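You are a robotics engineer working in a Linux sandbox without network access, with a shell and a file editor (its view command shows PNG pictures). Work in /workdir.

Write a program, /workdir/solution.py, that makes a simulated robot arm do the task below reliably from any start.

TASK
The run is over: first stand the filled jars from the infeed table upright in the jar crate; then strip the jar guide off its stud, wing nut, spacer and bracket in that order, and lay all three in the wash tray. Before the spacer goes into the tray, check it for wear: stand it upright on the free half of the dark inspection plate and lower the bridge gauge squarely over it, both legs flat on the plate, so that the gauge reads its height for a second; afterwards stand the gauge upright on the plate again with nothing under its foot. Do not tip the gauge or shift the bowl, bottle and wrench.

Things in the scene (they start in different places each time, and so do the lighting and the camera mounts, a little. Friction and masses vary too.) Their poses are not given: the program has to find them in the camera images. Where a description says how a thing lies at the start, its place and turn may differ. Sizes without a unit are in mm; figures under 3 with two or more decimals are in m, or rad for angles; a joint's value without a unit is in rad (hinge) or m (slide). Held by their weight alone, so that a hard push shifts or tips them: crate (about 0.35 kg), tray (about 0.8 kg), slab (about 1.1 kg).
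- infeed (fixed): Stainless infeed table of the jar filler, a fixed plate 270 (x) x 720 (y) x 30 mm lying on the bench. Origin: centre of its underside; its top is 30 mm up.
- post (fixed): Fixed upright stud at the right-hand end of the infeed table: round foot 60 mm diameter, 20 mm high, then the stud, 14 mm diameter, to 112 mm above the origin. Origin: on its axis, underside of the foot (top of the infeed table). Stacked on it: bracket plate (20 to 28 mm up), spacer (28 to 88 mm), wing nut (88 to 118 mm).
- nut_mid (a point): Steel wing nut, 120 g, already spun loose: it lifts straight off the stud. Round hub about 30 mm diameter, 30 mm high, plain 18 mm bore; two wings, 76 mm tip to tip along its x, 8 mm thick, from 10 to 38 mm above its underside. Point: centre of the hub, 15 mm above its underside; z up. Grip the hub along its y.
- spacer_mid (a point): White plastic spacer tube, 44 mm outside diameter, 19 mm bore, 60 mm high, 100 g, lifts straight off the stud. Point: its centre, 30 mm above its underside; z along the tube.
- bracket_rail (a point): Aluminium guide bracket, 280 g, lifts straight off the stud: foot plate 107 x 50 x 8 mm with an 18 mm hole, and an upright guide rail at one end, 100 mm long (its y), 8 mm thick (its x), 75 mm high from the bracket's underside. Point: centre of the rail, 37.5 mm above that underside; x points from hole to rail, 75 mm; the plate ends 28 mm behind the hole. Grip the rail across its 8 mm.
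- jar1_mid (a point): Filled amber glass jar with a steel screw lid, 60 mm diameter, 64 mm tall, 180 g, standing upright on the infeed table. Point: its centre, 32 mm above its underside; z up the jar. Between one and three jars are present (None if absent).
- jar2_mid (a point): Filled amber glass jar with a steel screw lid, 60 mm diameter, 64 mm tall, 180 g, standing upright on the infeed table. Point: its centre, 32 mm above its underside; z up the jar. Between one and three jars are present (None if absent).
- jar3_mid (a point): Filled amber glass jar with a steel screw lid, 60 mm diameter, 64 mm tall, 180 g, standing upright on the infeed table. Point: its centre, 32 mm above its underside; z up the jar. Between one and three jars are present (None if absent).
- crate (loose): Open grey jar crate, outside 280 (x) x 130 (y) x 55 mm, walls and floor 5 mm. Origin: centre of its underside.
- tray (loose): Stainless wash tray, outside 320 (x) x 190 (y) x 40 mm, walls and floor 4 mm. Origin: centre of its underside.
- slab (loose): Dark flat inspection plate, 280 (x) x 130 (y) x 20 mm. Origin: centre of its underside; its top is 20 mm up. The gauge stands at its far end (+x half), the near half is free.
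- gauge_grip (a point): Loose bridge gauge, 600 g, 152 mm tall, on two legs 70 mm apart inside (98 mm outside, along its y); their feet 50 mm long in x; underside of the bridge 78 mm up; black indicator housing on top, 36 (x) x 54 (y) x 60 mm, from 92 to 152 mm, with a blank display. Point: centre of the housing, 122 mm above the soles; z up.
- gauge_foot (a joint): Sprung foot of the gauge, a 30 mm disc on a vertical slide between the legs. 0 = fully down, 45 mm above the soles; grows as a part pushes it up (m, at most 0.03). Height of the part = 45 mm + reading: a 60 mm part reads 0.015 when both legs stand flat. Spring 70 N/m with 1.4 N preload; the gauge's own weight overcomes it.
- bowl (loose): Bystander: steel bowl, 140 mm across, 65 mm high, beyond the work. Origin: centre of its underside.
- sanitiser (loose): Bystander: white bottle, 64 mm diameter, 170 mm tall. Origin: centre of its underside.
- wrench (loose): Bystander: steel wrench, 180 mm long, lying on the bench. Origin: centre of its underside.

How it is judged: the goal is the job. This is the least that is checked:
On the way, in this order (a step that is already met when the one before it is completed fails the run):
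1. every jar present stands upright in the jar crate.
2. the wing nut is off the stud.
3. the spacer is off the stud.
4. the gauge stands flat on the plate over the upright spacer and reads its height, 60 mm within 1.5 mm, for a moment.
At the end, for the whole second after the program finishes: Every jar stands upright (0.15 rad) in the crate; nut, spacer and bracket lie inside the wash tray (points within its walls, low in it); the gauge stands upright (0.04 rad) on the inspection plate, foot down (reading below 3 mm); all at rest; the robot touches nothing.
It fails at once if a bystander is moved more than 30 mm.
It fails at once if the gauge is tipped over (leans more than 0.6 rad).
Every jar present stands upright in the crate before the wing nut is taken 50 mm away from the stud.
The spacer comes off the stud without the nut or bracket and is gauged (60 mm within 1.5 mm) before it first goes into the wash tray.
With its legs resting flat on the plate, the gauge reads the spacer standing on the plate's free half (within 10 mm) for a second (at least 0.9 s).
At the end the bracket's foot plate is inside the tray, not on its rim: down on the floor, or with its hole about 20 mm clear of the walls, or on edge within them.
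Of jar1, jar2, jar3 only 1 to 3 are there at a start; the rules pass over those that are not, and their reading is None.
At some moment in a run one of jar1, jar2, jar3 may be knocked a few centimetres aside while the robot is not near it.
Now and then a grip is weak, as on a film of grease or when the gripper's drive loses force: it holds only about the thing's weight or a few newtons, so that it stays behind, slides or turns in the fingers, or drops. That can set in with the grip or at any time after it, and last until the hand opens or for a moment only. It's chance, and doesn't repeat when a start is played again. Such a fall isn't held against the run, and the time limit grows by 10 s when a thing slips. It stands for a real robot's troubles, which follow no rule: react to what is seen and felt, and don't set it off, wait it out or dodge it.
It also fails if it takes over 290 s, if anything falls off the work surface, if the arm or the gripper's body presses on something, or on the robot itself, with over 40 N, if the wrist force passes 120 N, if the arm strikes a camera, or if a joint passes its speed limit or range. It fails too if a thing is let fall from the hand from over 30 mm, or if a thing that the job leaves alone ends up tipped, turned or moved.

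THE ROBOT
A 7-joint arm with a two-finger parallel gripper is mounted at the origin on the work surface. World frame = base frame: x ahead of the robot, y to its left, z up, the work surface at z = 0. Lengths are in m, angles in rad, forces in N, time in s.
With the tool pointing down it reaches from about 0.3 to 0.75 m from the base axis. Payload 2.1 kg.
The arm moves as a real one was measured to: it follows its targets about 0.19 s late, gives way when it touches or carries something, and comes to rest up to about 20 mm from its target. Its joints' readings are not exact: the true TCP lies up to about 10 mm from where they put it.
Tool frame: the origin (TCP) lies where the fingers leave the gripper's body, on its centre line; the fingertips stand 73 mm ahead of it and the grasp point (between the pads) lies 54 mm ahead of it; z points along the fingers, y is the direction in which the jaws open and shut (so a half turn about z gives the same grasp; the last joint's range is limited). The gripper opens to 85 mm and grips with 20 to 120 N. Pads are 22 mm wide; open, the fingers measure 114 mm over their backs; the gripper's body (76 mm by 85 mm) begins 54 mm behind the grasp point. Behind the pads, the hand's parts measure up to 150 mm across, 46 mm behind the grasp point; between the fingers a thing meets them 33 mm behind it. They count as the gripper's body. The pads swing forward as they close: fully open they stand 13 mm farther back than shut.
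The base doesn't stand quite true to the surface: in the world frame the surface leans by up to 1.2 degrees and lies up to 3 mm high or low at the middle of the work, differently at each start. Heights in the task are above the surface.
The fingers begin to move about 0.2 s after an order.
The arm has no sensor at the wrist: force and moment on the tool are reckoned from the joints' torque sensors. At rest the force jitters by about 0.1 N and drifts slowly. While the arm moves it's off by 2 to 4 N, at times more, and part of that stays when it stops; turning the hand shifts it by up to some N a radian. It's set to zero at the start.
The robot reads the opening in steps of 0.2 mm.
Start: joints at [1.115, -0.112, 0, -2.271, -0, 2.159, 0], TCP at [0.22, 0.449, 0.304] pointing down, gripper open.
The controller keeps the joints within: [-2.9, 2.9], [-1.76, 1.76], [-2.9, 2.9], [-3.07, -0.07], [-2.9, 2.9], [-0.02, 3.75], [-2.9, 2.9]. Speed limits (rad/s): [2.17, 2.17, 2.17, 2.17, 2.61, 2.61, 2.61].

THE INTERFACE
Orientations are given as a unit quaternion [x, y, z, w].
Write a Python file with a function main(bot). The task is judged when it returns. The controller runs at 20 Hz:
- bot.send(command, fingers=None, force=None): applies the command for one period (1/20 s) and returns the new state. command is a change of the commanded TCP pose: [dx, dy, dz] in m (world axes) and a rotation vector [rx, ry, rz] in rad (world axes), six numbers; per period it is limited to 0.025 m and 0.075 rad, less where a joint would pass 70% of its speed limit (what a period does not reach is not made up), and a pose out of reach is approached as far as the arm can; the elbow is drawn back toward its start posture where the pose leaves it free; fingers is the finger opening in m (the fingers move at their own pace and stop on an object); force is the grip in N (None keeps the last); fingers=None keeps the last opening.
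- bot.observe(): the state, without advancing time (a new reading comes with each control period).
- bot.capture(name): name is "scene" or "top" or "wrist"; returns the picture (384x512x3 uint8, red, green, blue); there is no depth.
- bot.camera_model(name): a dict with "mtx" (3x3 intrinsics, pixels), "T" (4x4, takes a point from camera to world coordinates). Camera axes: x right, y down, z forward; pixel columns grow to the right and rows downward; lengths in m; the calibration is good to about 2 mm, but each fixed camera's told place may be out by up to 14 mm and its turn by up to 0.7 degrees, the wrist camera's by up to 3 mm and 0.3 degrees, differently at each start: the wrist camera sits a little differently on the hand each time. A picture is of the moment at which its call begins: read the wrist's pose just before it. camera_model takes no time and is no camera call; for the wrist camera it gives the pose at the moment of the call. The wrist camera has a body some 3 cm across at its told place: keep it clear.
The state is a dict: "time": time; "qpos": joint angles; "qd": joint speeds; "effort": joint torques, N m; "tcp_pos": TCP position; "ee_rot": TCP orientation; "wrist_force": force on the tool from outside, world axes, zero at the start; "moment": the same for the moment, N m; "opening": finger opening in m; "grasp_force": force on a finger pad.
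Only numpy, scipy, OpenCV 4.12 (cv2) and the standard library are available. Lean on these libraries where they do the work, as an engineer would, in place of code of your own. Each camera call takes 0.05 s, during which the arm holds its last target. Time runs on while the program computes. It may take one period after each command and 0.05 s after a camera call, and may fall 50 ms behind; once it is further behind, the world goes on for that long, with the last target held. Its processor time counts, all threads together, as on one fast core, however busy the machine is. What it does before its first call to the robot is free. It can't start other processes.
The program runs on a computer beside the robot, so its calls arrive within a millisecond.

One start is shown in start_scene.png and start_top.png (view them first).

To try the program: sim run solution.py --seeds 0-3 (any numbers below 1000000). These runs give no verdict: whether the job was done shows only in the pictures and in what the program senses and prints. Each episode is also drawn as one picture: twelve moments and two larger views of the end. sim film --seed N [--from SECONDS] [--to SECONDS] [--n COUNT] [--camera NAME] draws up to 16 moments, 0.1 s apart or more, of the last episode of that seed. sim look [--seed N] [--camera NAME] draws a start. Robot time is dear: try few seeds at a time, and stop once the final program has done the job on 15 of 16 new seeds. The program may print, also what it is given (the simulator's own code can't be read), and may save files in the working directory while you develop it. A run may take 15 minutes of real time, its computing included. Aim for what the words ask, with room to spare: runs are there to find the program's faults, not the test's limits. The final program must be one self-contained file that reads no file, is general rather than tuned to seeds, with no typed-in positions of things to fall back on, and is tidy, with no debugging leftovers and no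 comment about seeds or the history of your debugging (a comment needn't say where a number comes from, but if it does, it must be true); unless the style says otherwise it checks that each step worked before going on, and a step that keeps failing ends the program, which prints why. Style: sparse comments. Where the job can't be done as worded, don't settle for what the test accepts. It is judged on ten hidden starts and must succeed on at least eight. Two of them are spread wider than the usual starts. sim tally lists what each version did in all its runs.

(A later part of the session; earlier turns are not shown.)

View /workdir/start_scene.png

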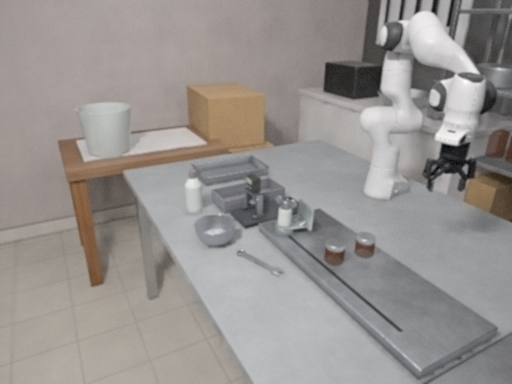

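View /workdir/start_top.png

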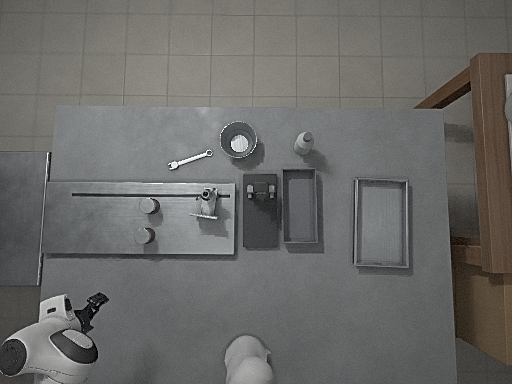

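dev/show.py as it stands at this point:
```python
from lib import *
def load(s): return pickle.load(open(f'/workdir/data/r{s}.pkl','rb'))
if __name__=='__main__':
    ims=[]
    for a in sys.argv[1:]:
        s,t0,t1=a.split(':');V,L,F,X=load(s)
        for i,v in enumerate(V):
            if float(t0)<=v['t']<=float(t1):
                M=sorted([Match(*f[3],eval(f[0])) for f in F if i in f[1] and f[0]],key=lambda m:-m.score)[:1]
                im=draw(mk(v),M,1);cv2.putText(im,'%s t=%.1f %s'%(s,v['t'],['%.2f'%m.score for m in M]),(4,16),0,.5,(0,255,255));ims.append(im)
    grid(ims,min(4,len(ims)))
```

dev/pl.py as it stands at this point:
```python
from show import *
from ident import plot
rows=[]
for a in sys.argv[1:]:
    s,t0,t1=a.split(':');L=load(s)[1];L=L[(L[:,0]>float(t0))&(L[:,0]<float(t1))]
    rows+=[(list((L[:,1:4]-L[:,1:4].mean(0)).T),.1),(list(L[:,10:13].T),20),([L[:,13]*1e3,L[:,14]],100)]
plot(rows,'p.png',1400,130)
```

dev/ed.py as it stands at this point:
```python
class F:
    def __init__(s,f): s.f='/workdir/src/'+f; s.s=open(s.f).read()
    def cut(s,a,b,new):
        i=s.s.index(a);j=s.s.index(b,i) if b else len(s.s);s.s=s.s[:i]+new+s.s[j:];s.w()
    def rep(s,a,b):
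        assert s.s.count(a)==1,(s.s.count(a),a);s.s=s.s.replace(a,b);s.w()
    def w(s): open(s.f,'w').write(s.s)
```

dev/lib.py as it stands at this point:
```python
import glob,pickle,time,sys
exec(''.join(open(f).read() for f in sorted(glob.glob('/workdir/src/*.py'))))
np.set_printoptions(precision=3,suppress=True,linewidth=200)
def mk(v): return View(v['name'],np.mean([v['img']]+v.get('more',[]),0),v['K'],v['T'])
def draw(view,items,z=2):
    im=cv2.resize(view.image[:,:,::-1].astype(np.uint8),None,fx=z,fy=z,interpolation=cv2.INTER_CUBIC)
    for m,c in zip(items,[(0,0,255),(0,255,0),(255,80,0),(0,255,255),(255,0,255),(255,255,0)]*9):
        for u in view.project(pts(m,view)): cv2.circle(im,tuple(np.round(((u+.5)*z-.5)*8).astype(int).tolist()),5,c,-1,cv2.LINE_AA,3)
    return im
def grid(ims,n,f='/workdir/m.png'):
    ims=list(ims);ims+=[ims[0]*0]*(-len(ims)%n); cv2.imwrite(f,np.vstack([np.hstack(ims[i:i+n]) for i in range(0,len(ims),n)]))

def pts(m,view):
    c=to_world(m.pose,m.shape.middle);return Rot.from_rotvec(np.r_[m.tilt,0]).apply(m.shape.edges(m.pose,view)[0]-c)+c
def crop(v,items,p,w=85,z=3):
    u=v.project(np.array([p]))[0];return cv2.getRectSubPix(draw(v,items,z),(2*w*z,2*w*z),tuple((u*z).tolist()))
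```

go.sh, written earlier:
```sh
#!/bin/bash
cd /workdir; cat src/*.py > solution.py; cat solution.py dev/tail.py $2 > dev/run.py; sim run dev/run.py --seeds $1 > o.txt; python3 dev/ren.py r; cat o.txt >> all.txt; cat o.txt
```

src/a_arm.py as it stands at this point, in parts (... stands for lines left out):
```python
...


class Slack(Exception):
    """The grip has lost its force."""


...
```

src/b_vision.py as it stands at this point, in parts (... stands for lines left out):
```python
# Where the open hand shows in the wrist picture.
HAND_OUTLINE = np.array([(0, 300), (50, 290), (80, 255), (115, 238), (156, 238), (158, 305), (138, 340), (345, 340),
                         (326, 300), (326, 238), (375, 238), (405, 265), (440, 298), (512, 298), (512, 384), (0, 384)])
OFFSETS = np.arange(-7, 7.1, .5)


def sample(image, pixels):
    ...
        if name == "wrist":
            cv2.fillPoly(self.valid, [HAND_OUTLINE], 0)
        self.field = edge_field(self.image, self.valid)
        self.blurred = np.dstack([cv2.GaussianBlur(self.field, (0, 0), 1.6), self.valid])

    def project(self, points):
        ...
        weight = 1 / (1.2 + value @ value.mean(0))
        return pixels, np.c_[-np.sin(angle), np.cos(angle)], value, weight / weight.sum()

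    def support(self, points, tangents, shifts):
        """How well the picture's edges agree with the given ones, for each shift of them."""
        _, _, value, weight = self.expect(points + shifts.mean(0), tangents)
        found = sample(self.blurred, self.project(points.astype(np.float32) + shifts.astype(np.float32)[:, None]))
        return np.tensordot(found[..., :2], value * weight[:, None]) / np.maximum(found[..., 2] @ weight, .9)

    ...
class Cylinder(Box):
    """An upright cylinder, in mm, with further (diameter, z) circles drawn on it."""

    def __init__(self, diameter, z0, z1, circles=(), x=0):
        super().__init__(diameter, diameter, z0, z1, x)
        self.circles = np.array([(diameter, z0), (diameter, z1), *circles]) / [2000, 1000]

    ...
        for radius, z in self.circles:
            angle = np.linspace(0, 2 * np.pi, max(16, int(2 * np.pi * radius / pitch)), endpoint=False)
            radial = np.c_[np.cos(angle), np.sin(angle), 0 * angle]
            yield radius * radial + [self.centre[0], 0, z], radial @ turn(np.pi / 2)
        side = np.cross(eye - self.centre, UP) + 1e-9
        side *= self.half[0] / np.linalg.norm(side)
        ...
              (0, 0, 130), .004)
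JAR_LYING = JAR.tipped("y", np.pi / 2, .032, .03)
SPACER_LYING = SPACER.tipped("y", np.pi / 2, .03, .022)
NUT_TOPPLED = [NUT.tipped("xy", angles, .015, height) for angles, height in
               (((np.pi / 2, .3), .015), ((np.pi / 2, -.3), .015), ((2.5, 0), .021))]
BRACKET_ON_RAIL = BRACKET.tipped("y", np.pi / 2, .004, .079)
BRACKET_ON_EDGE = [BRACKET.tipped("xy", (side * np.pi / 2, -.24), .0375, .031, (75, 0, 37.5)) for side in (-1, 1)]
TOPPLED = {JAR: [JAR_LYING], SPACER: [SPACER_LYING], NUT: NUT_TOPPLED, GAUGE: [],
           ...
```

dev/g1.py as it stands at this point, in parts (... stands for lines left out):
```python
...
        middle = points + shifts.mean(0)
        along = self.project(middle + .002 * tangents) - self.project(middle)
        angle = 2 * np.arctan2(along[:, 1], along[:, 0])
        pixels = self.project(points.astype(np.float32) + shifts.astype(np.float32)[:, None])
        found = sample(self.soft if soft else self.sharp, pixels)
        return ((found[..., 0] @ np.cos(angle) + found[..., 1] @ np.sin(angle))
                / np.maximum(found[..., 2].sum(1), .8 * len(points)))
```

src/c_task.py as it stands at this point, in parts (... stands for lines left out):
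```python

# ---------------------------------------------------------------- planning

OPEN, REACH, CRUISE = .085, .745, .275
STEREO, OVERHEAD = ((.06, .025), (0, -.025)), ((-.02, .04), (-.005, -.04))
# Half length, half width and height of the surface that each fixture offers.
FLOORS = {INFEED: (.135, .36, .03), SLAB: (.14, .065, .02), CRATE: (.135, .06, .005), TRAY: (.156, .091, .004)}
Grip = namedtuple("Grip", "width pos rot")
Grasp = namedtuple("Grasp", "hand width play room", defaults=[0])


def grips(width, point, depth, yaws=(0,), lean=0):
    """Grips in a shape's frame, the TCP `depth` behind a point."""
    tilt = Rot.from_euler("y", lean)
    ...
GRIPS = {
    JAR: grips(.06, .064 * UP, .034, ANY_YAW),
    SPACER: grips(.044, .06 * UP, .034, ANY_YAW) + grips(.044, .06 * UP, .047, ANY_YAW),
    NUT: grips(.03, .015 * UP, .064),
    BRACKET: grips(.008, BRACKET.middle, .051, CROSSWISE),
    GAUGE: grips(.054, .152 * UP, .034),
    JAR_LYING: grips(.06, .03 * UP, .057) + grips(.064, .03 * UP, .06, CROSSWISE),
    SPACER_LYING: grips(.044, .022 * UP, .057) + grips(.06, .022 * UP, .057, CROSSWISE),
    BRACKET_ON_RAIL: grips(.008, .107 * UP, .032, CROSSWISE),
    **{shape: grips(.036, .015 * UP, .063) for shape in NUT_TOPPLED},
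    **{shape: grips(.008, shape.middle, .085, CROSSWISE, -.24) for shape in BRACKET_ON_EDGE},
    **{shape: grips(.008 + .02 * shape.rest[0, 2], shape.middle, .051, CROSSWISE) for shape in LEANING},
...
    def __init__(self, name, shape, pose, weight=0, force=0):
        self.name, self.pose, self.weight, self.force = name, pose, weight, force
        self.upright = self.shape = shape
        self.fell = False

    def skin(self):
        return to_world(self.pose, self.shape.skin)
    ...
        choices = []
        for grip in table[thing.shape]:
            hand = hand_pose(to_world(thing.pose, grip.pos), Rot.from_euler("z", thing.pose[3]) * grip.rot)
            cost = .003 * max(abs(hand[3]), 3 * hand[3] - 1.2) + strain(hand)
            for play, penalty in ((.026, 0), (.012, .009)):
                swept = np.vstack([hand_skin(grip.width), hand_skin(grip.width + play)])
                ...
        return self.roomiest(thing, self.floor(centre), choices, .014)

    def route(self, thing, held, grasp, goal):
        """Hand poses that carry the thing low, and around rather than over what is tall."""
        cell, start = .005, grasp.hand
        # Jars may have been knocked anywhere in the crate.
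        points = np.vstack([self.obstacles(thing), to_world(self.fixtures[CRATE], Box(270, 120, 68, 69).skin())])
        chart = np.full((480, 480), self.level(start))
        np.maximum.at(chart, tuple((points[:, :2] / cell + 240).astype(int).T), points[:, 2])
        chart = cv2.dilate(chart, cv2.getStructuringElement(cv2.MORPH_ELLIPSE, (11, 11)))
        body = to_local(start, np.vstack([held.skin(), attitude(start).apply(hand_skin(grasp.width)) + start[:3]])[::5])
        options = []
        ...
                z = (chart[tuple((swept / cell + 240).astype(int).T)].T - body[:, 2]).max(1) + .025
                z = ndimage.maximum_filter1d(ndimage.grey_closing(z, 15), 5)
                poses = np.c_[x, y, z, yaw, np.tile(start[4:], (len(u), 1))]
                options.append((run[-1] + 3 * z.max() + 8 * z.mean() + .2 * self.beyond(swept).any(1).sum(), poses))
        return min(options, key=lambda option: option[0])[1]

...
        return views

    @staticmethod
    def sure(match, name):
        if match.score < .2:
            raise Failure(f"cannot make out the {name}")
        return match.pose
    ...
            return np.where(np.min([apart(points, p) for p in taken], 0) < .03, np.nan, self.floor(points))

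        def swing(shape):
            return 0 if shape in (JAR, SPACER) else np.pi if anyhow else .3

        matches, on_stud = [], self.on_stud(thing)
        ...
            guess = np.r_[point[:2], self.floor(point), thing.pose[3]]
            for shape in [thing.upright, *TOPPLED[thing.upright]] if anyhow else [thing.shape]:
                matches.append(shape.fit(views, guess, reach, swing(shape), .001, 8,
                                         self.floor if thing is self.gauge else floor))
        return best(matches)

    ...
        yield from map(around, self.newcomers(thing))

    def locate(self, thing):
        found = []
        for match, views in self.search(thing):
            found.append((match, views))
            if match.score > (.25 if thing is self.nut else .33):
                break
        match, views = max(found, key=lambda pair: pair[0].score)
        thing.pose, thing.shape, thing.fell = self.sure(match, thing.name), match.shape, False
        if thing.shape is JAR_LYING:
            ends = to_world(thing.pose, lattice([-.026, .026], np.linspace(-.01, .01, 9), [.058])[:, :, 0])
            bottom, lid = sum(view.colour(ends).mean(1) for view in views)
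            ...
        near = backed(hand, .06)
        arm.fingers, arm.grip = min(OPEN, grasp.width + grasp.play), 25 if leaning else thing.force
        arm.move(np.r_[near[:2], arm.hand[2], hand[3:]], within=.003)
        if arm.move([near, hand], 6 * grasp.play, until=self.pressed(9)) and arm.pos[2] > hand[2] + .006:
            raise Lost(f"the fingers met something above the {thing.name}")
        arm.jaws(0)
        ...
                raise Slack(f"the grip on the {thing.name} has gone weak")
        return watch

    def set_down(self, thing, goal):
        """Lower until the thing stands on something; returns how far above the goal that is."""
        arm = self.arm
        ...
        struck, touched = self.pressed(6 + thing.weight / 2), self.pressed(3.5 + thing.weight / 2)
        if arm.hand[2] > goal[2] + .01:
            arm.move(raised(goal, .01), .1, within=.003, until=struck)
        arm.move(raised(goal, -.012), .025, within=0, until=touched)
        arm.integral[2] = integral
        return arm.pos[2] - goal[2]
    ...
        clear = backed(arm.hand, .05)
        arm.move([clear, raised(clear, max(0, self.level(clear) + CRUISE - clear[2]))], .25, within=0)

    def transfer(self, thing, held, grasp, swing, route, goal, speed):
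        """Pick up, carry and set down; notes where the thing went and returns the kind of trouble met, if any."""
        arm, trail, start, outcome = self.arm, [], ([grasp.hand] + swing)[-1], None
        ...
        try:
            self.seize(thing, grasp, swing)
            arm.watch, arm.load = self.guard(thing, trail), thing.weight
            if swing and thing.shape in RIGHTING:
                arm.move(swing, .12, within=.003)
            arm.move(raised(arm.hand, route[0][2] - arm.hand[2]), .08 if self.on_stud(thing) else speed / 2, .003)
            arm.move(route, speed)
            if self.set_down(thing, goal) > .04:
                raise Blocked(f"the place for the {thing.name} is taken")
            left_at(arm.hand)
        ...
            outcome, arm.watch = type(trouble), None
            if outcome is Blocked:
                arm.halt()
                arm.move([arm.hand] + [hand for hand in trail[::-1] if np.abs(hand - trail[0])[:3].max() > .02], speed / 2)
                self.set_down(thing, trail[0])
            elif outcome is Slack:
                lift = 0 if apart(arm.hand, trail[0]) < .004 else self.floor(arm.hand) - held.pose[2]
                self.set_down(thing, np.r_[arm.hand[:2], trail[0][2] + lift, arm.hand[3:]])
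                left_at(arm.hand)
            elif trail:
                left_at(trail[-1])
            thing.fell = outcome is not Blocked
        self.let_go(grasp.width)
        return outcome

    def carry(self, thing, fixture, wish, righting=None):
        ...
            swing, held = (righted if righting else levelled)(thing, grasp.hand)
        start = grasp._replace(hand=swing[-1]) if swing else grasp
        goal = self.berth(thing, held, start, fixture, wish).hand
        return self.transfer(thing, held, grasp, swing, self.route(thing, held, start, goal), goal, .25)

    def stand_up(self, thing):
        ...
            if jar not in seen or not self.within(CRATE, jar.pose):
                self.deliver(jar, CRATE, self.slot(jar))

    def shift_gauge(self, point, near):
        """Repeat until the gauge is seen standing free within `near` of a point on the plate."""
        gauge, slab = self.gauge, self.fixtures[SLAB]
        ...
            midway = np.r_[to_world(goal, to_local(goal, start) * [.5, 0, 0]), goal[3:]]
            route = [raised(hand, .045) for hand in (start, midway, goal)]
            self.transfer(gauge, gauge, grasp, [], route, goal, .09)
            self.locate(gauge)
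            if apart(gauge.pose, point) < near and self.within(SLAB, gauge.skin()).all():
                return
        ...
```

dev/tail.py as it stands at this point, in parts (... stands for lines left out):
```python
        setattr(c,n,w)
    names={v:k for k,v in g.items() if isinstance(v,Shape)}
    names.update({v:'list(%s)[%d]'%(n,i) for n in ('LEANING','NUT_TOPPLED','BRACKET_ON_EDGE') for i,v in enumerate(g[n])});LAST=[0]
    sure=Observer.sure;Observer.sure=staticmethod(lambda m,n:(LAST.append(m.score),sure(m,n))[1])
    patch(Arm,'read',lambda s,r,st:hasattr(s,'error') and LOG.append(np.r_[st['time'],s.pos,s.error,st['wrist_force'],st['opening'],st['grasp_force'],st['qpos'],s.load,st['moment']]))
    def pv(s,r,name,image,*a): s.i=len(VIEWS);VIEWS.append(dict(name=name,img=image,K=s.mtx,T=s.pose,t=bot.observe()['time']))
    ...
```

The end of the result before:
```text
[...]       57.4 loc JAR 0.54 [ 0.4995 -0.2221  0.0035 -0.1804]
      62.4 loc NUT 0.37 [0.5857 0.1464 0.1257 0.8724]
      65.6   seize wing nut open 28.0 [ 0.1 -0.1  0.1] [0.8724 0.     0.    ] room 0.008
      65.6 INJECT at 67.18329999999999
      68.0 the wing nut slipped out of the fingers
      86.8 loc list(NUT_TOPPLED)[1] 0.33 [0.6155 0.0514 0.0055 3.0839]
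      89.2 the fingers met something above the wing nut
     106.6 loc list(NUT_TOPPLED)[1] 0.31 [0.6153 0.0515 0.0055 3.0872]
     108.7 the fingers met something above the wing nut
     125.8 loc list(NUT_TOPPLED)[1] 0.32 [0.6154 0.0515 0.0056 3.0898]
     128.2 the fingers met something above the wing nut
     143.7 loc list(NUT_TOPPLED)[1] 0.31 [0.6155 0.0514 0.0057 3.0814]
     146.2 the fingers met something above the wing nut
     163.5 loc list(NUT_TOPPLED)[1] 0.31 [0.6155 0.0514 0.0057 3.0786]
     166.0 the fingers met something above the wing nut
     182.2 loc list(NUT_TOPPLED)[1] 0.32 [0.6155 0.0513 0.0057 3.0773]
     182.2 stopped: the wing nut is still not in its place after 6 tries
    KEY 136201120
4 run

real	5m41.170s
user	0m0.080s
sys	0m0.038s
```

```bash
cd /workdir; python3 dev/show.py 4:63:66 4:79.5:81 7:68:72 7:85.5:87 5:117:128;  sim film --seed 5 --from 115.8 --to 119.5 --n 12 --camera wrist; cp $(ls -t pics/part_* | head -1) f.png; python3 dev/pl.py 1:76:80 4:82:85 5:114:119; for s in 1 4 5 7; do cp data/r$s.pkl data/rd$s.pkl; done
```

View /workdir/m.png

View /workdir/f.png

```text
picture: /workdir/pics/part_4_5.png
```

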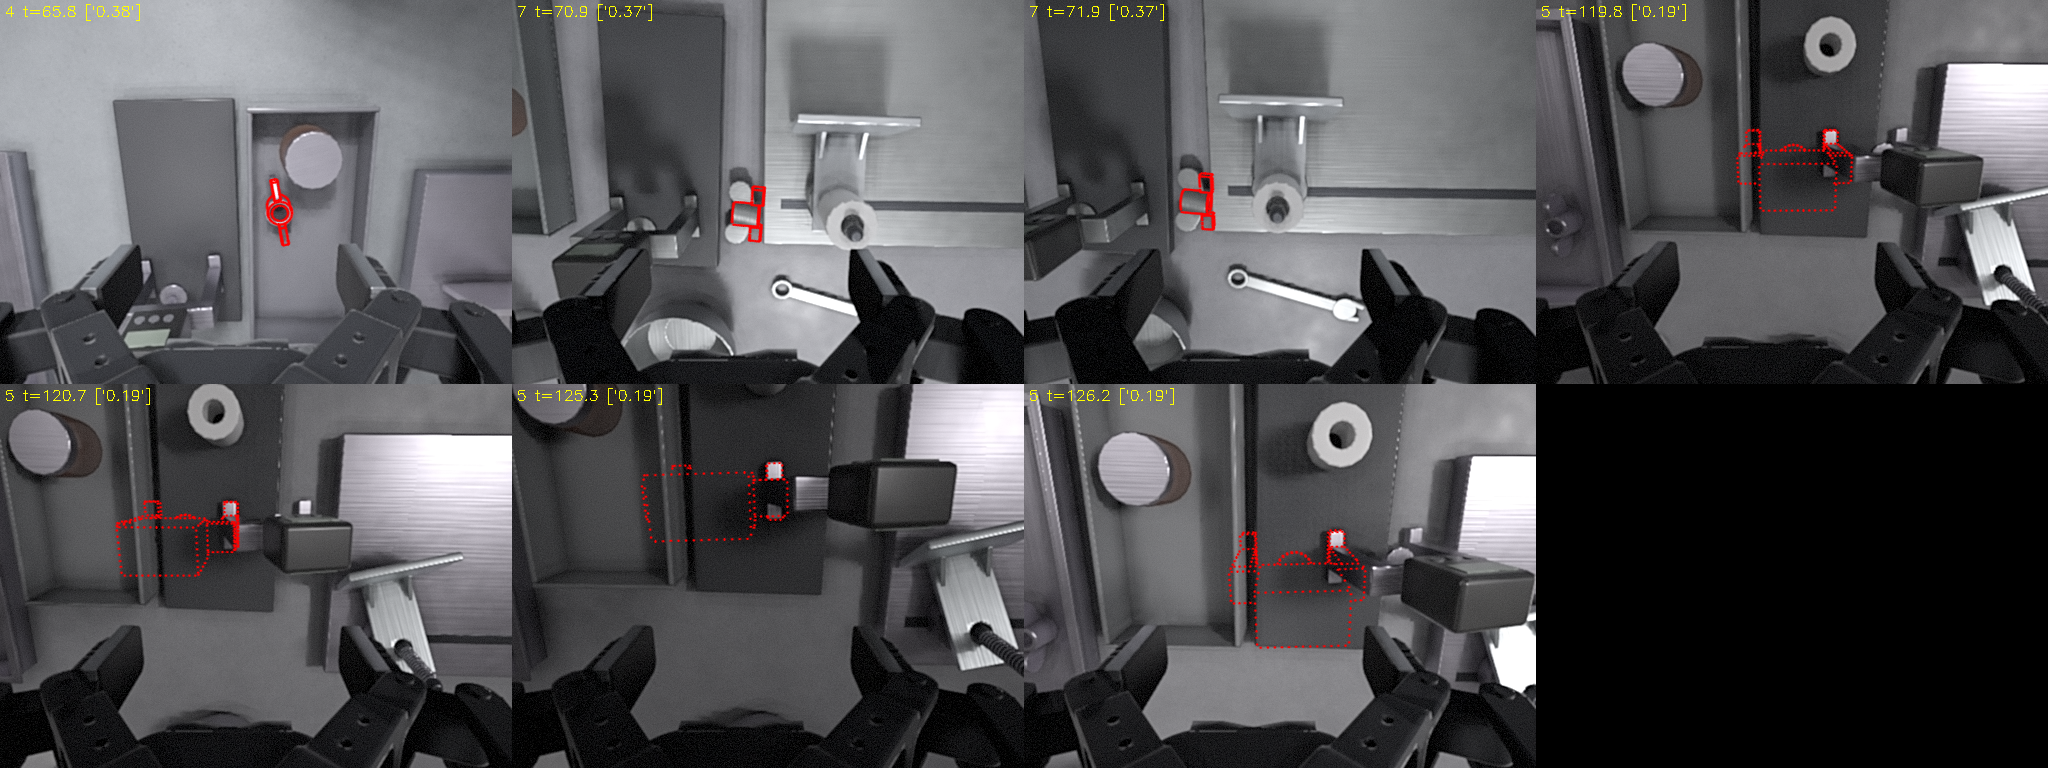

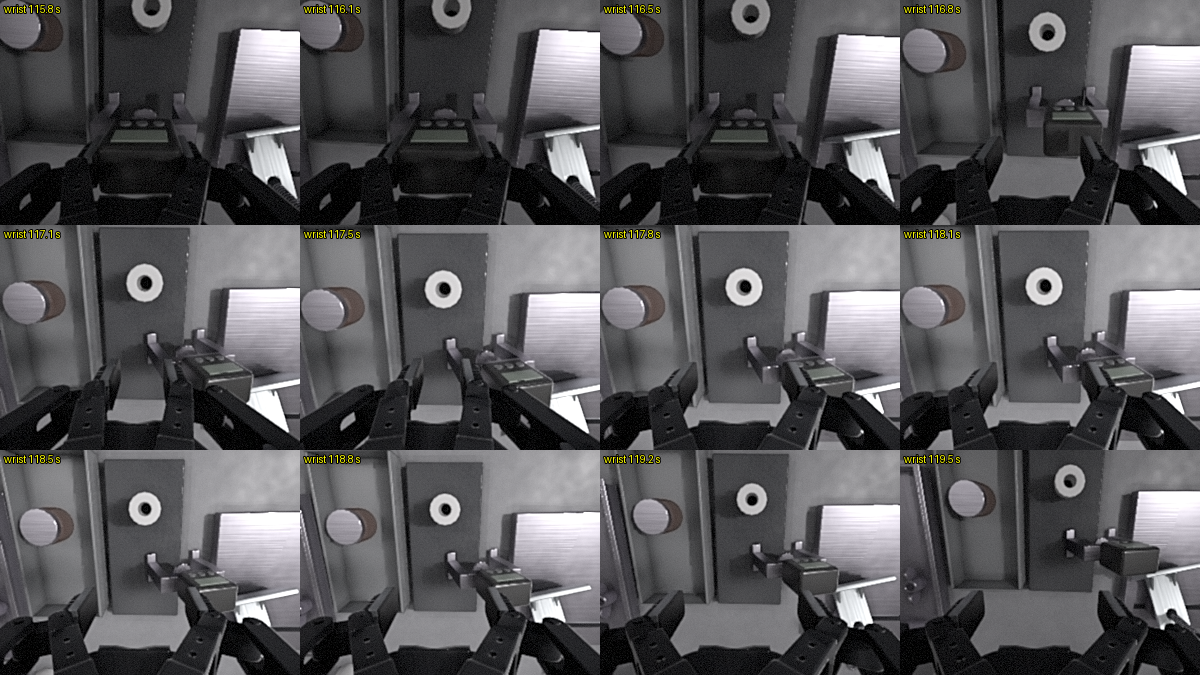

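```bash
cd /workdir; python3 - <<'E'
import sys;sys.path.insert(0,'dev')
from ed import F
a=F('a_arm.py')
a.rep("The grip has lost its force.","The grip is weak, but the thing is still between the fingers.")
v=F('b_vision.py')
v.rep("self.blurred = np.dstack([cv2.GaussianBlur(self.field, (0, 0), 1.6), self.valid])","self.blurred = {step: np.dstack([cv2.GaussianBlur(self.field, (0, 0), sigma), self.valid])\n                        for step, sigma in ((FINE, 1.6), (COARSE, 2.6))}")
v.rep("def support(self, points, tangents, shifts):","def support(self, points, tangents, shifts, step=FINE):")
v.rep("        found = sample(self.blurred, self.project(points.astype(np.float32) + shifts.astype(np.float32)[:, None]))","        pixels = self.project(points.astype(np.float32) + shifts.astype(np.float32)[:, None])\n        found = sample(self.blurred[step], pixels)")
v.rep("OFFSETS = np.arange(-7, 7.1, .5)","OFFSETS = np.arange(-7, 7.1, .5)\nFINE, COARSE = 3, 6")
v.cut("    def fit(","    def scan",'''    def guesses(self, views, guess, reach, swing, rise, count, floor, step):
        """Promising poses on a grid `step` pixels wide."""
        stride = step * np.linalg.norm(views[0].eye - to_world(guess, self.middle)) / views[0].mtx[0, 0]
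        strides = (1.5 * stride / apart(self.skin, [0, 0]).max(), stride, stride, 4 * stride)
        yaws, *axes = (np.linspace(-r, r, 2 * round(r / s) + 1) if r > s / 2 else np.zeros(1)
                       for r, s in zip((swing, reach, reach, rise), strides))
        shifts = lattice(*axes)
        if floor:
            shifts[..., 2] += floor(shifts + guess[:3]) - guess[2]
        free, shifts = np.isfinite(shifts[..., 2]), np.nan_to_num(shifts)
        scores = np.zeros((len(yaws), *free.shape))
        for layer, yaw in zip(scores, yaws):
            for view in views:
                points, tangents = self.edges(guess + [0, 0, 0, yaw], view)
                skip = 1 + len(points) // 70 if step == COARSE else 1
                layer += view.support(points[::skip], tangents[::skip], shifts.reshape(-1, 3), step).reshape(free.shape)
        return [guess + np.r_[shifts[tuple(i[1:])], yaws[i[0]]] for i in peaks(scores * free, 3, count)]

    def fit(self, views, guess, reach, swing=0, rise=.008, tries=6, floor=None):
        """Search `reach` sideways, `swing` in yaw and `rise` in height; `floor` gives heights, NaN where taken."""
        if reach * swing > .05:
            return best(self.fit(views, start, .006, .08, rise, 2)
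                        for start in self.guesses(views, guess, reach, swing, rise, tries, floor, COARSE))
        return best(self.refine(views, start, rise, start[2] if floor else guess[2])
                    for start in self.guesses(views, guess, reach, swing, rise, tries, floor, FINE))

''')
v.rep("circles=(), x=0):\n        super().__init__(diameter, diameter, z0, z1, x)","circles=(), x=0, y=0):\n        super().__init__(diameter, diameter, z0, z1, x, y)")
v.rep("[self.centre[0], 0, z]","[*self.centre[:2], z]")
v.cut("NUT_TOPPLED = ","BRACKET_ON_RAIL =",'''NUT_TOPPLED = [Shape([Box(25, 30, 2, 25), Cylinder(25, 12, 18, x=26, y=9), Cylinder(25, 12, 18, x=-26, y=9)],
                     (0, 0, 15), .002), NUT.tipped("x", 2.5, .015, .021)]
''')
c=F('c_task.py')
c.rep('"width pos rot")','"width pos rot cost")')
c.cut("def grips(","ANY_YAW,",'''def grips(width, point, depth, yaws=(0,), lean=0, cost=0):
    """Grips in a shape's frame, the TCP `depth` behind a point."""
    tilt = Rot.from_euler("y", lean)
    return [Grip(width, point + depth * tilt.apply(UP), tilt * Rot.from_euler("xz", [np.pi, yaw + half_turn]), cost)
            for yaw in yaws for half_turn in (0, np.pi)]


''')
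c.rep("    NUT: grips(.03, .015 * UP, .064),",'''    NUT: (grips(.03, .015 * UP, .064) + grips(.03, .015 * UP, .076, (0, -.55, .55), cost=.02)
          + grips(.008, [.028, 0, .024], .065, cost=.021) + grips(.008, [-.028, 0, .024], .065, cost=.021)
          + grips(.076, .024 * UP, .053, CROSSWISE, cost=.025)),''')
c.rep("{shape: grips(.036, .015 * UP, .063) for","{shape: grips(.034, .015 * UP, .063) + grips(.075, .015 * UP, .052, CROSSWISE, cost=.02) for")
c.rep("        self.fell = False\n","        self.fell, self.misses = False, []\n")
c.rep("3 * hand[3] - 1.2) + strain(hand)","3 * hand[3] - 1.2) + strain(hand) + grip.cost\n            cost += .015 * sum(np.allclose(hand, miss, atol=[.01] * 3 + [.2] * 3) for miss in thing.misses)")
c.rep("self.floor if thing is self.gauge else floor))","None if thing is self.gauge else floor))")
c.rep("return 0 if shape in (JAR, SPACER) else np.pi if anyhow else .3","return 0 if shape in (JAR, SPACER) else .3 if not anyhow else .8 if shape is GAUGE else np.pi")
c.rep('''    def sure(match, name):
        if match.score < .2:''','''    def sure(match, name, least=.2):
        if match.score < least:''')
c.cut("        found = []\n","        if thing.shape is JAR_LYING",'''        found, enough = [], .25 if thing is self.nut and not thing.fell else .33
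        for match, views in self.search(thing):
            found.append((match, views))
            if match.score > enough:
                break
        match, views = max(found, key=lambda pair: pair[0].score)
        thing.pose, thing.shape, thing.fell = self.sure(match, thing.name, .8 * enough), match.shape, False
''')
c.rep("if arm.move([near, hand], 6 * grasp.play, until","speed = .16 if grasp.room > .005 and grasp.play > .02 else .06\n        if arm.move([near, hand], speed, until")
c.rep("def set_down(self, thing, goal):","def set_down(self, thing, goal, overshoot=.008):");c.rep("raised(goal, -.012)","raised(goal, -overshoot)")
c.rep("self.set_down(thing, trail[0])","self.set_down(thing, trail[0], .002)")
c.rep("trail[0][2] + lift, arm.hand[3:]])","trail[0][2] + lift, arm.hand[3:]], .002)")
c.rep('''                left_at(trail[-1])
            thing.fell = outcome is not Blocked''','''                left_at(trail[-1])
            else:
                thing.misses.append(grasp.hand)
            thing.fell = outcome is Lost''')
c.cut("            if swing and thing.shape in RIGHTING","            if self.set_down","            travel()\n")
c.rep("def transfer(self, thing, held, grasp, swing, route, goal, speed):","def transfer(self, thing, held, grasp, swing, travel, goal):")
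c.rep("arm.move([arm.hand] + [hand for hand in trail[::-1] if np.abs(hand - trail[0])[:3].max() > .02], speed / 2)","arm.move([arm.hand] + [hand for hand in trail[::-1] if np.abs(hand - trail[0])[:3].max() > .02], .15)")
c.rep("        return self.transfer(thing, held, grasp, swing, self.route(thing, held, start, goal), goal, .25)",'''        arm, route = self.arm, self.route(thing, held, start, goal)

        def travel():
            if righting:
                arm.move(swing, .12, within=.003)
            arm.move(raised(arm.hand, route[0][2] - arm.hand[2]), .08 if self.on_stud(thing) else .13, within=.003)
            arm.move(route, .25)

        return self.transfer(thing, held, grasp, swing, travel, goal)''')
c.cut("    def shift_gauge","            self.locate(gauge)",'''    def ferry_gauge(self, goal):
        """Carry the gauge so low that, should it slide, it lands while still between the fingers."""
        arm, before = self.arm, self.picture("wrist")
        u, v = before.project(to_world(self.gauge.pose, [[-.018, 0, .13]]))[0].astype(int)
        display = before.image[v - 25:v + 25, u - 45:u + 45]

        def check_display():
            window = self.picture("wrist").image[v - 65:v + 35, u - 55:u + 55]
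            _, likeness, _, (_, row) = cv2.minMaxLoc(cv2.matchTemplate(window, display, cv2.TM_CCOEFF_NORMED))
            if likeness < .5 or abs(row - 40) > 5:
                raise Slack("the gauge has slid in the fingers")

        arm.move(raised(arm.hand, GAUGE_LIFT), .05)
        check_display()
        # Square up before the legs pass the spacer.
        midway = np.r_[to_world(goal, to_local(goal, arm.hand) * [.5, 0, 0]), goal[3:]]
        for hand in (midway, goal):
            if arm.move(raised(hand, GAUGE_LIFT), .06, until=self.pressed(4)):
                raise Slack("the gauge is dragging")
            check_display()

    def shift_gauge(self, point, near):
        """Repeat until the gauge is seen standing free within `near` of a point on the plate."""
        gauge, yaw = self.gauge, self.fixtures[SLAB][3]
        for _ in range(5):
            grasp = self.grasp(gauge)
            goal = np.r_[point[:2], grasp.hand[2] + self.level(point) - self.level(grasp.hand), yaw, 0, 0]
            self.transfer(gauge, gauge, grasp, [], lambda: self.ferry_gauge(goal), goal)
''')
c.rep("OPEN, REACH, CRUISE = .085, .745, .275","OPEN, REACH, CRUISE, GAUGE_LIFT = .085, .745, .275, .027")
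c.rep("        chart = cv2.dilate(chart","        uneven = (cv2.morphologyEx(chart, cv2.MORPH_GRADIENT, np.ones((17, 17))) > .012) | (chart > .045)\n        chart = cv2.dilate(chart")
c.rep("        uneven = (","        chart = cv2.morphologyEx(chart, cv2.MORPH_CLOSE, np.ones((3, 3)))\n        uneven = (")
c.rep("                options.append((run[-1] + 3 * z.max() + 8 * z.mean() + .2 * self.beyond(swept).any(1).sum(), poses))",'''                hazard = .03 * uneven[tuple((poses[:, :2] / cell + 240).astype(int).T)] + .2 * self.beyond(swept).any(1)
                options.append((run[-1] + 3 * z.max() + 8 * z.mean() + hazard.sum(), poses))''')
c.rep("low, and around rather than over what is tall.","low and, where possible, over open ground.")
E
sed -i 's/lambda m,n:(LAST.append(m.score),sure(m,n))/lambda m,*n:(LAST.append(m.score),sure(m,*n))/' dev/tail.py
cat > dev/t13.py <<'E'
from lib import *
for s,t0,t1,up in ((1,157,195,BRACKET),(4,62,82,NUT),(7,68,87,NUT),(5,68,77,SPACER),(1,31,39,JAR)):
    V,L,F,X=pickle.load(open(f'data/rd{s}.pkl','rb'));o=Observer.__new__(Observer);Cell.__init__(o);o.fixtures={eval(k):v for k,v in X.items()};o.plane=np.array([X['SLAB'][2],0,0]);o.gauge=o.bracket=None
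    fs=[f for f in F if t0<V[f[1][0]]['t']<t1 and f[2][1]==.11];f=fs[0];th=Thing('x',up,f[2][0]);vs=[mk(V[i]) for i in f[1]]
    t=time.time();m=o.match(th,vs,th.pose,.11,True);print(time.time()-t,m[:2],m.shape is up,'old',max((f[3][:2] for f in fs),key=lambda x:x[0]))
    print('   others',[round(float(sh.fit(vs,m.pose,.025,3.14,.001,8).score),2) for sh in [up]+TOPPLED[up]])
E
python3 dev/t13.py; sed -i "s/^PLAN=.*/PLAN={129917467:{('jar',0):1.5,('wing nut',0):3.3},132444978:{('spacer',0):3.6,('gauge',0):2.4},129140619:{('bracket',0):2.6,('jar',0):3.2},136201120:{('spacer',0):.8,('bracket',0):1.0,('wing nut',0):1.6}}/" dev/drops.py;  ./go.sh 1,4,5,7 dev/drops.py | grep -vE "drawn|survey"
```

```text
3.6360883712768555 (np.float32(0.56207097), array([ 0.48 , -0.003,  0.003,  2.974])) True old (np.float32(0.56307083), array([ 0.48 , -0.003,  0.004,  2.975]))
   others [0.56, 0.33, 0.24, 0.28]
1.1732418537139893 (np.float32(0.3736866), array([ 0.431, -0.102,  0.007,  0.185])) True old (np.float32(0.3783222), array([ 0.431, -0.102,  0.008,  3.329]))
   others [0.37, 0.26, 0.27]
1.26759934425354 (np.float32(0.46723723), array([0.618, 0.05 , 0.002, 3.026])) False old (np.float32(0.3706112), array([0.617, 0.051, 0.005, 3.066]))
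   others [0.21, 0.48, 0.22]
0.35601329803466797 (np.float32(0.6278647), array([ 0.465,  0.09 ,  0.029, -0.305])) False old (np.float32(0.63230395), array([ 0.465,  0.09 ,  0.031, -3.447]))
   others [0.18, 0.63]
0.36509084701538086 (np.float32(0.5555979), array([ 0.3  , -0.01 ,  0.001,  0.051])) True old (np.float32(0.5459758), array([ 0.3  , -0.01 ,  0.002,  0.025]))
   others [0.56, 0.19]
seed 1: ran (213.11 s, 11.96 s of it while the program computed)
  peaks (forces smoothed over 0.04 s; joint_speed as a share of its limit): {'wrist_N': 11.16, 'joint_speed': 0.62}
  printed:
      23.9 loc JAR 0.53 [0.4437 0.3893 0.0306 0.0274]
      27.1   seize jar open 58.8 [ 0.8 -0.3  1.2] [0.0274 0.     0.    ] room 0.020
      27.1 INJECT at 30.2833
      31.1 the jar slipped out of the fingers
      37.0 loc JAR_LYING 0.61 [ 0.4554 -0.1167  0.0101  1.7104]
      42.7   seize jar open 58.2 [ 0.3 -1.1  1.4] [-1.4311  0.      0.    ] room 0.013
      50.5   down jar [-0.8  1.   6.5] [0.4943 0.4942 0.1175 1.5679 0.     0.    ]
      55.6 loc JAR_LYING 0.56 [0.4944 0.489  0.0337 4.697 ]
      60.4   seize jar open 58.0 [0.7 0.1 2. ] [-1.5862  0.8    -0.    ] room 0.020
      66.9   down jar [ 0.4 -0.5 10.8] [ 0.4943  0.4942  0.1208 -0.7855 -0.7708  0.    ]
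      71.6 loc JAR 0.51 [0.4997 0.4263 0.0303 4.6922]
      75.0   seize jar open 58.8 [0.3 0.1 1.3] [-0.0202  0.      0.    ] room 0.020
      81.7   down jar [-0.6 -0.2 -1.9] [ 0.4081 -0.1443  0.107   0.0216  0.      0.    ]
      85.3 loc JAR 0.55 [ 0.4085 -0.1472  0.007   4.7225]
      90.2 loc NUT 0.36 [ 0.6087  0.1508  0.1224 -0.2971]
      93.0   seize wing nut open 28.0 [0.8 1.  0.9] [-0.2971  0.      0.    ] room 0.008
     102.7   down wing nut [ 0.4 -0.1  2. ] [ 0.591  -0.4476  0.0871 -0.0037  0.      0.    ]
     106.4 loc NUT 0.48 [ 0.5917 -0.4504  0.0078  0.0037]
     110.4 loc SPACER 0.49 [0.6089 0.1511 0.0691 0.0126]
     113.3   seize spacer open 42.7 [0.  0.4 1. ] [0.0126 0.     0.    ] room 0.012
     121.6   down spacer [ 0.3 -0.4  0.9] [ 0.4342 -0.2787  0.1315 -0.0021  0.      0.    ]
     125.1 loc SPACER 0.72 [ 0.4389 -0.2804  0.025  -0.2004]
     127.4 loc GAUGE 0.52 [ 0.5662 -0.2881  0.0235  0.0869]
     129.9   seize gauge open 53.1 [0.5 0.1 0.6] [0.0869 0.     0.    ] room 0.020
     136.5   down gauge [ 0.  -0.5  1.3] [ 0.4389 -0.2804  0.2104 -0.0021  0.      0.    ]
     139.9 loc GAUGE 0.52 [ 0.4391 -0.2833  0.0249 -0.0039]
     142.4   seize gauge open 53.1 [ 0.  -0.1  0.7] [-0.0039  0.      0.    ] room 0.020
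     149.2   down gauge [ 0.8 -0.2  0.2] [ 0.5692 -0.279   0.21   -0.0021  0.      0.    ]
     152.7 loc GAUGE 0.54 [ 0.571  -0.2811  0.0238  0.0006]
     154.9 loc SPACER 0.73 [ 0.439  -0.2805  0.0249 -0.338 ]
     156.6 loc SPACER 0.72 [ 0.4389 -0.2804  0.0249 -0.4604]
     159.7   seize spacer open 43.1 [-0.2 -0.6  1.2] [0.0109 0.     0.    ] room 0.020
     164.4   down spacer [0.2 0.3 1.6] [ 0.5388 -0.5114  0.1028 -0.0037  0.      0.    ]
     168.0 loc SPACER 0.59 [ 0.5405 -0.5136  0.0078 -0.396 ]
     171.8 loc list(LEANING)[6] 0.50 [0.6096 0.1501 0.0545 2.8916]
     179.4   seize bracket open 6.9 [16.3 -4.2 33.1] [-1.8207  0.      0.    ] room 0.015
     179.4 INJECT at 181.9583
     182.7 the bracket slipped out of the fingers
     194.1 loc BRACKET_ON_RAIL 0.67 [0.4055 0.1264 0.0318 3.1343]
     198.2   seize bracket open 7.1 [ 0.5 -0.   0.9] [-1.5781  0.      0.    ] room 0.020
     206.9   down bracket [ 0.5 -0.7 -0.6] [ 0.4669 -0.4871  0.1482 -1.5745  0.      0.    ]
     211.8 loc BRACKET_ON_RAIL 0.61 [ 0.4706 -0.4873  0.0073  3.1469]
     211.8 job done
    KEY 129140619
seed 4: ran (156.84 s, 16.09 s of it while the program computed)
  peaks (forces smoothed over 0.04 s; joint_speed as a share of its limit): {'wrist_N': 20.21, 'joint_speed': 0.61}
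  printed:
      24.6 loc JAR 0.48 [ 0.5182  0.2854  0.0304 -0.0167]
      27.7   seize jar open 58.8 [ 0.6 -0.5  1.3] [-0.0167  0.      0.    ] room 0.020
      27.7 INJECT at 29.2167
      30.3 the jar slipped out of the fingers
      36.1 loc JAR_LYING 0.53 [ 0.313   0.1458  0.0041 -3.1467]
      39.3   seize jar open 58.4 [0.9 0.2 1.6] [-0.0051  0.      0.    ] room 0.020
      44.4   down jar [-0.1  0.6  5.4] [0.5048 0.4793 0.1165 1.5687 0.     0.    ]
      49.5 loc JAR_LYING 0.56 [ 0.505   0.4785  0.0326 -1.5687]
      54.3   seize jar open 58.4 [0.7 0.2 2. ] [-1.5687  0.8     0.    ] room 0.020
      60.8   down jar [-0.2 -0.4  9.9] [ 0.5048  0.4793  0.1198 -0.8113 -0.7708  0.    ]
      65.4 loc JAR 0.48 [ 0.5323  0.4485  0.0301 -1.5726]
      68.6   seize jar open 58.8 [0.4 0.1 1.6] [-0.0018  0.      0.    ] room 0.020
      74.8   down jar [ 0.   0.4 -0.4] [ 0.3661 -0.0729  0.1066  0.0043  0.      0.    ]
      78.4 loc JAR 0.52 [ 0.3665 -0.0735  0.0071 -1.557 ]
      82.9 loc NUT 0.33 [0.5935 0.1423 0.1211 1.2863]
      87.1   seize wing nut open 28.2 [ 0.3 -0.1  0.4] [-1.8553  0.      0.    ] room 0.008
      87.1 INJECT at 90.4333
      91.2 the wing nut slipped out of the fingers
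      98.7 loc list(NUT_TOPPLED)[0] 0.46 [ 0.4686 -0.183   0.0242  5.06  ]
     102.5 the fingers met something above the wing nut
     110.4 loc list(NUT_TOPPLED)[0] 0.47 [ 0.4687 -0.183   0.0241  5.0587]
     114.9 the fingers met something above the wing nut
     123.3 loc list(NUT_TOPPLED)[0] 0.47 [ 0.4686 -0.1829  0.0243  5.0579]
     126.2 the fingers met something above the wing nut
     133.2 loc list(NUT_TOPPLED)[0] 0.47 [ 0.4686 -0.183   0.0243  5.0624]
     137.1 the fingers met something above the wing nut
     145.1 loc list(NUT_TOPPLED)[0] 0.47 [ 0.4686 -0.183   0.0244  5.0621]
     148.1 the fingers met something above the wing nut
     155.5 loc list(NUT_TOPPLED)[0] 0.47 [ 0.4686 -0.183   0.0244  5.0617]
     155.5 stopped: the wing nut is still not in its place after 6 tries
    KEY 129917467
seed 5: ran (153.13 s, 11.48 s of it while the program computed)
  peaks (forces smoothed over 0.04 s; joint_speed as a share of its limit): {'wrist_N': 85.8, 'joint_speed': 0.72}
  printed:
      24.3 loc JAR 0.46 [ 0.516   0.3028  0.0333 -0.0101]
      27.4   seize jar open 59.0 [ 0.9 -0.7  1.8] [-0.0101  0.      0.    ] room 0.020
      34.2   down jar [-0.3  0.2 -1.8] [ 0.3317 -0.1954  0.099  -0.0158  0.      0.    ]
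      37.9 loc JAR 0.45 [ 0.3966 -0.2118 -0.0004 -0.1315]
      42.7 loc NUT 0.34 [ 0.5923  0.1378  0.1216 -0.0281]
      45.4   seize wing nut open 28.2 [ 0.5 -0.3  0.5] [-0.0281  0.      0.    ] room 0.008
      53.5   down wing nut [ 0.  -0.2  0.2] [ 0.5605 -0.3595  0.0784 -0.0084  0.      0.    ]
      57.3 loc NUT 0.49 [ 0.5608 -0.3594 -0.0013 -0.0108]
      61.1 loc SPACER 0.47 [ 0.5924  0.1387  0.0676 -0.2017]
      64.0   seize spacer open 42.7 [ 0.1 -0.4  0.8] [-0.0446  0.      0.    ] room 0.011
      64.0 INJECT at 67.6
      68.4 the spacer slipped out of the fingers
      74.5 loc SPACER_LYING 0.70 [ 0.4392 -0.0657  0.0197 -3.3985]
      79.9 the fingers closed to 28 mm on the spacer
      91.8 loc SPACER_LYING 0.56 [ 0.449  -0.0696  0.0173 -6.5282]
      95.9   seize spacer open 42.9 [-11.5  13.9  -5.9] [-0.245  0.     0.   ] room 0.002
      96.4 the spacer is snagged
      98.9   down spacer [ 3.1 -3.5  0.3] [ 0.4375 -0.0558  0.0905 -0.245   0.      0.    ]
     114.8 searching for the spacer
     151.8 stopped: cannot make out the spacer
    KEY 132444978
seed 7: ran (286.82 s, 37.67 s of it while the program computed)
  peaks (forces smoothed over 0.04 s; joint_speed as a share of its limit): {'wrist_N': 13.26, 'joint_speed': 0.58}
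  printed:
      24.6 loc JAR 0.49 [ 0.5002  0.2994  0.0371 -0.003 ]
      27.8   seize jar open 58.8 [ 1.  -0.4  2. ] [-0.003  0.     0.   ] room 0.020
      36.3   down jar [-0.4  0.8 -0.7] [ 0.4835 -0.2213  0.1028 -0.0339  0.      0.    ]
      40.0 loc JAR 0.57 [ 0.4341 -0.2467  0.0019 -0.02  ]
      43.6 loc JAR 0.52 [ 0.5575  0.3885  0.0389 -0.0988]
      47.0   seize jar open 58.8 [0.3 0.4 2. ] [0.0583 0.     0.    ] room 0.020
      55.7   down jar [ 0.2  0.6 -1.1] [ 0.4995 -0.2218  0.103  -0.0339  0.      0.    ]
      59.3 loc JAR 0.54 [ 0.4998 -0.2222  0.0035 -0.1815]
      64.3 loc NUT 0.37 [0.5856 0.1464 0.1258 0.8717]
      67.5   seize wing nut open 28.0 [ 0.1 -0.1  0.1] [0.8717 0.     0.    ] room 0.008
      67.5 INJECT at 69.125
      69.9 the wing nut slipped out of the fingers
      77.8 searching for the wing nut
      98.9 loc list(NUT_TOPPLED)[0] 0.27 [ 0.5381  0.097   0.0357 -1.7079]
     104.4 the fingers met something above the wing nut
     113.0 searching for the wing nut
     134.1 loc list(NUT_TOPPLED)[0] 0.27 [ 0.5361  0.0979  0.0356 -1.5497]
     140.9   seize wing nut open 29.0 [0.5 0.3 1.8] [1.5919 0.     0.    ] room 0.001
     150.8   down wing nut [ 0.2 -0.4  2.6] [ 0.6084 -0.3852  0.0809  0.0265  0.      0.    ]
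     154.6 loc list(NUT_TOPPLED)[0] 0.46 [ 0.6118 -0.3888  0.0031 -3.098 ]
     158.5 loc SPACER 0.43 [0.5871 0.1476 0.0729 0.0835]
     161.3   seize spacer open 43.3 [ 0.1 -0.2  0.8] [-0.0735  0.      0.    ] room 0.013
     161.3 INJECT at 162.13330000000002
     163.0 the spacer slipped out of the fingers
     168.9 loc SPACER 0.38 [ 0.5868  0.1475  0.0747 -0.1939]
     171.6   seize spacer open 42.7 [ 0.2 -0.1  0.7] [-0.0368  0.      0.    ] room 0.014
     178.5   down spacer [ 0.  -0.7 -3.1] [ 0.4786 -0.0379  0.1292 -0.0599  0.      0.    ]
     182.1 loc SPACER 0.74 [ 0.4807 -0.0404  0.023  -0.4867]
     184.5 loc GAUGE 0.47 [ 0.6152 -0.0538  0.0215  0.0422]
     187.1   seize gauge open 53.1 [ 0.1 -0.   0.7] [0.0422 0.     0.    ] room 0.020
     193.8   down gauge [0.5 0.1 0.2] [ 0.4807 -0.0404  0.2065 -0.0599  0.      0.    ]
     197.2 loc GAUGE 0.44 [ 0.4818 -0.0419  0.0208 -0.0587]
     199.7   seize gauge open 53.1 [-0.1 -0.   1. ] [-0.0587  0.      0.    ] room 0.020
     206.1   down gauge [-0.3  0.1  1.7] [ 0.6133 -0.046   0.208  -0.0599  0.      0.    ]
     209.5 loc GAUGE 0.46 [ 0.6133 -0.0467  0.0221 -0.0552]
     211.7 loc SPACER 0.73 [ 0.4809 -0.0405  0.0229 -0.765 ]
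     213.4 loc SPACER 0.73 [ 0.4808 -0.0405  0.023  -0.9954]
     216.6   seize spacer open 42.9 [ 0.2 -0.7  1.5] [-0.0529  0.      0.    ] room 0.020
     223.6   down spacer [0.1 0.4 1.1] [ 0.5501 -0.4507  0.0955  0.0265  0.      0.    ]
     227.3 loc SPACER 0.66 [ 0.5508 -0.4518  0.0009 -0.7829]
     232.1 loc list(LEANING)[6] 0.43 [0.5891 0.1466 0.0572 2.8737]
     239.7   seize bracket open 7.1 [16.2 -4.5 33.4] [-1.8387  0.     -0.    ] room 0.013
     239.7 INJECT at 240.6667
     241.4 the bracket slipped out of the fingers
     262.8 loc list(LEANING)[7] 0.43 [0.5897 0.1465 0.0575 2.6959]
     269.9   seize bracket open 6.9 [15.7 -8.  39.6] [1.1251 0.     0.    ] room 0.014
     280.3   down bracket [-0.5 -1.5  3.2] [ 0.501  -0.412   0.1125 -1.5443  0.      0.    ]
     285.5 loc BRACKET 0.61 [ 0.4279 -0.4182  0.0016  0.0389]
     285.5 job done
    KEY 136201120
4 run
```

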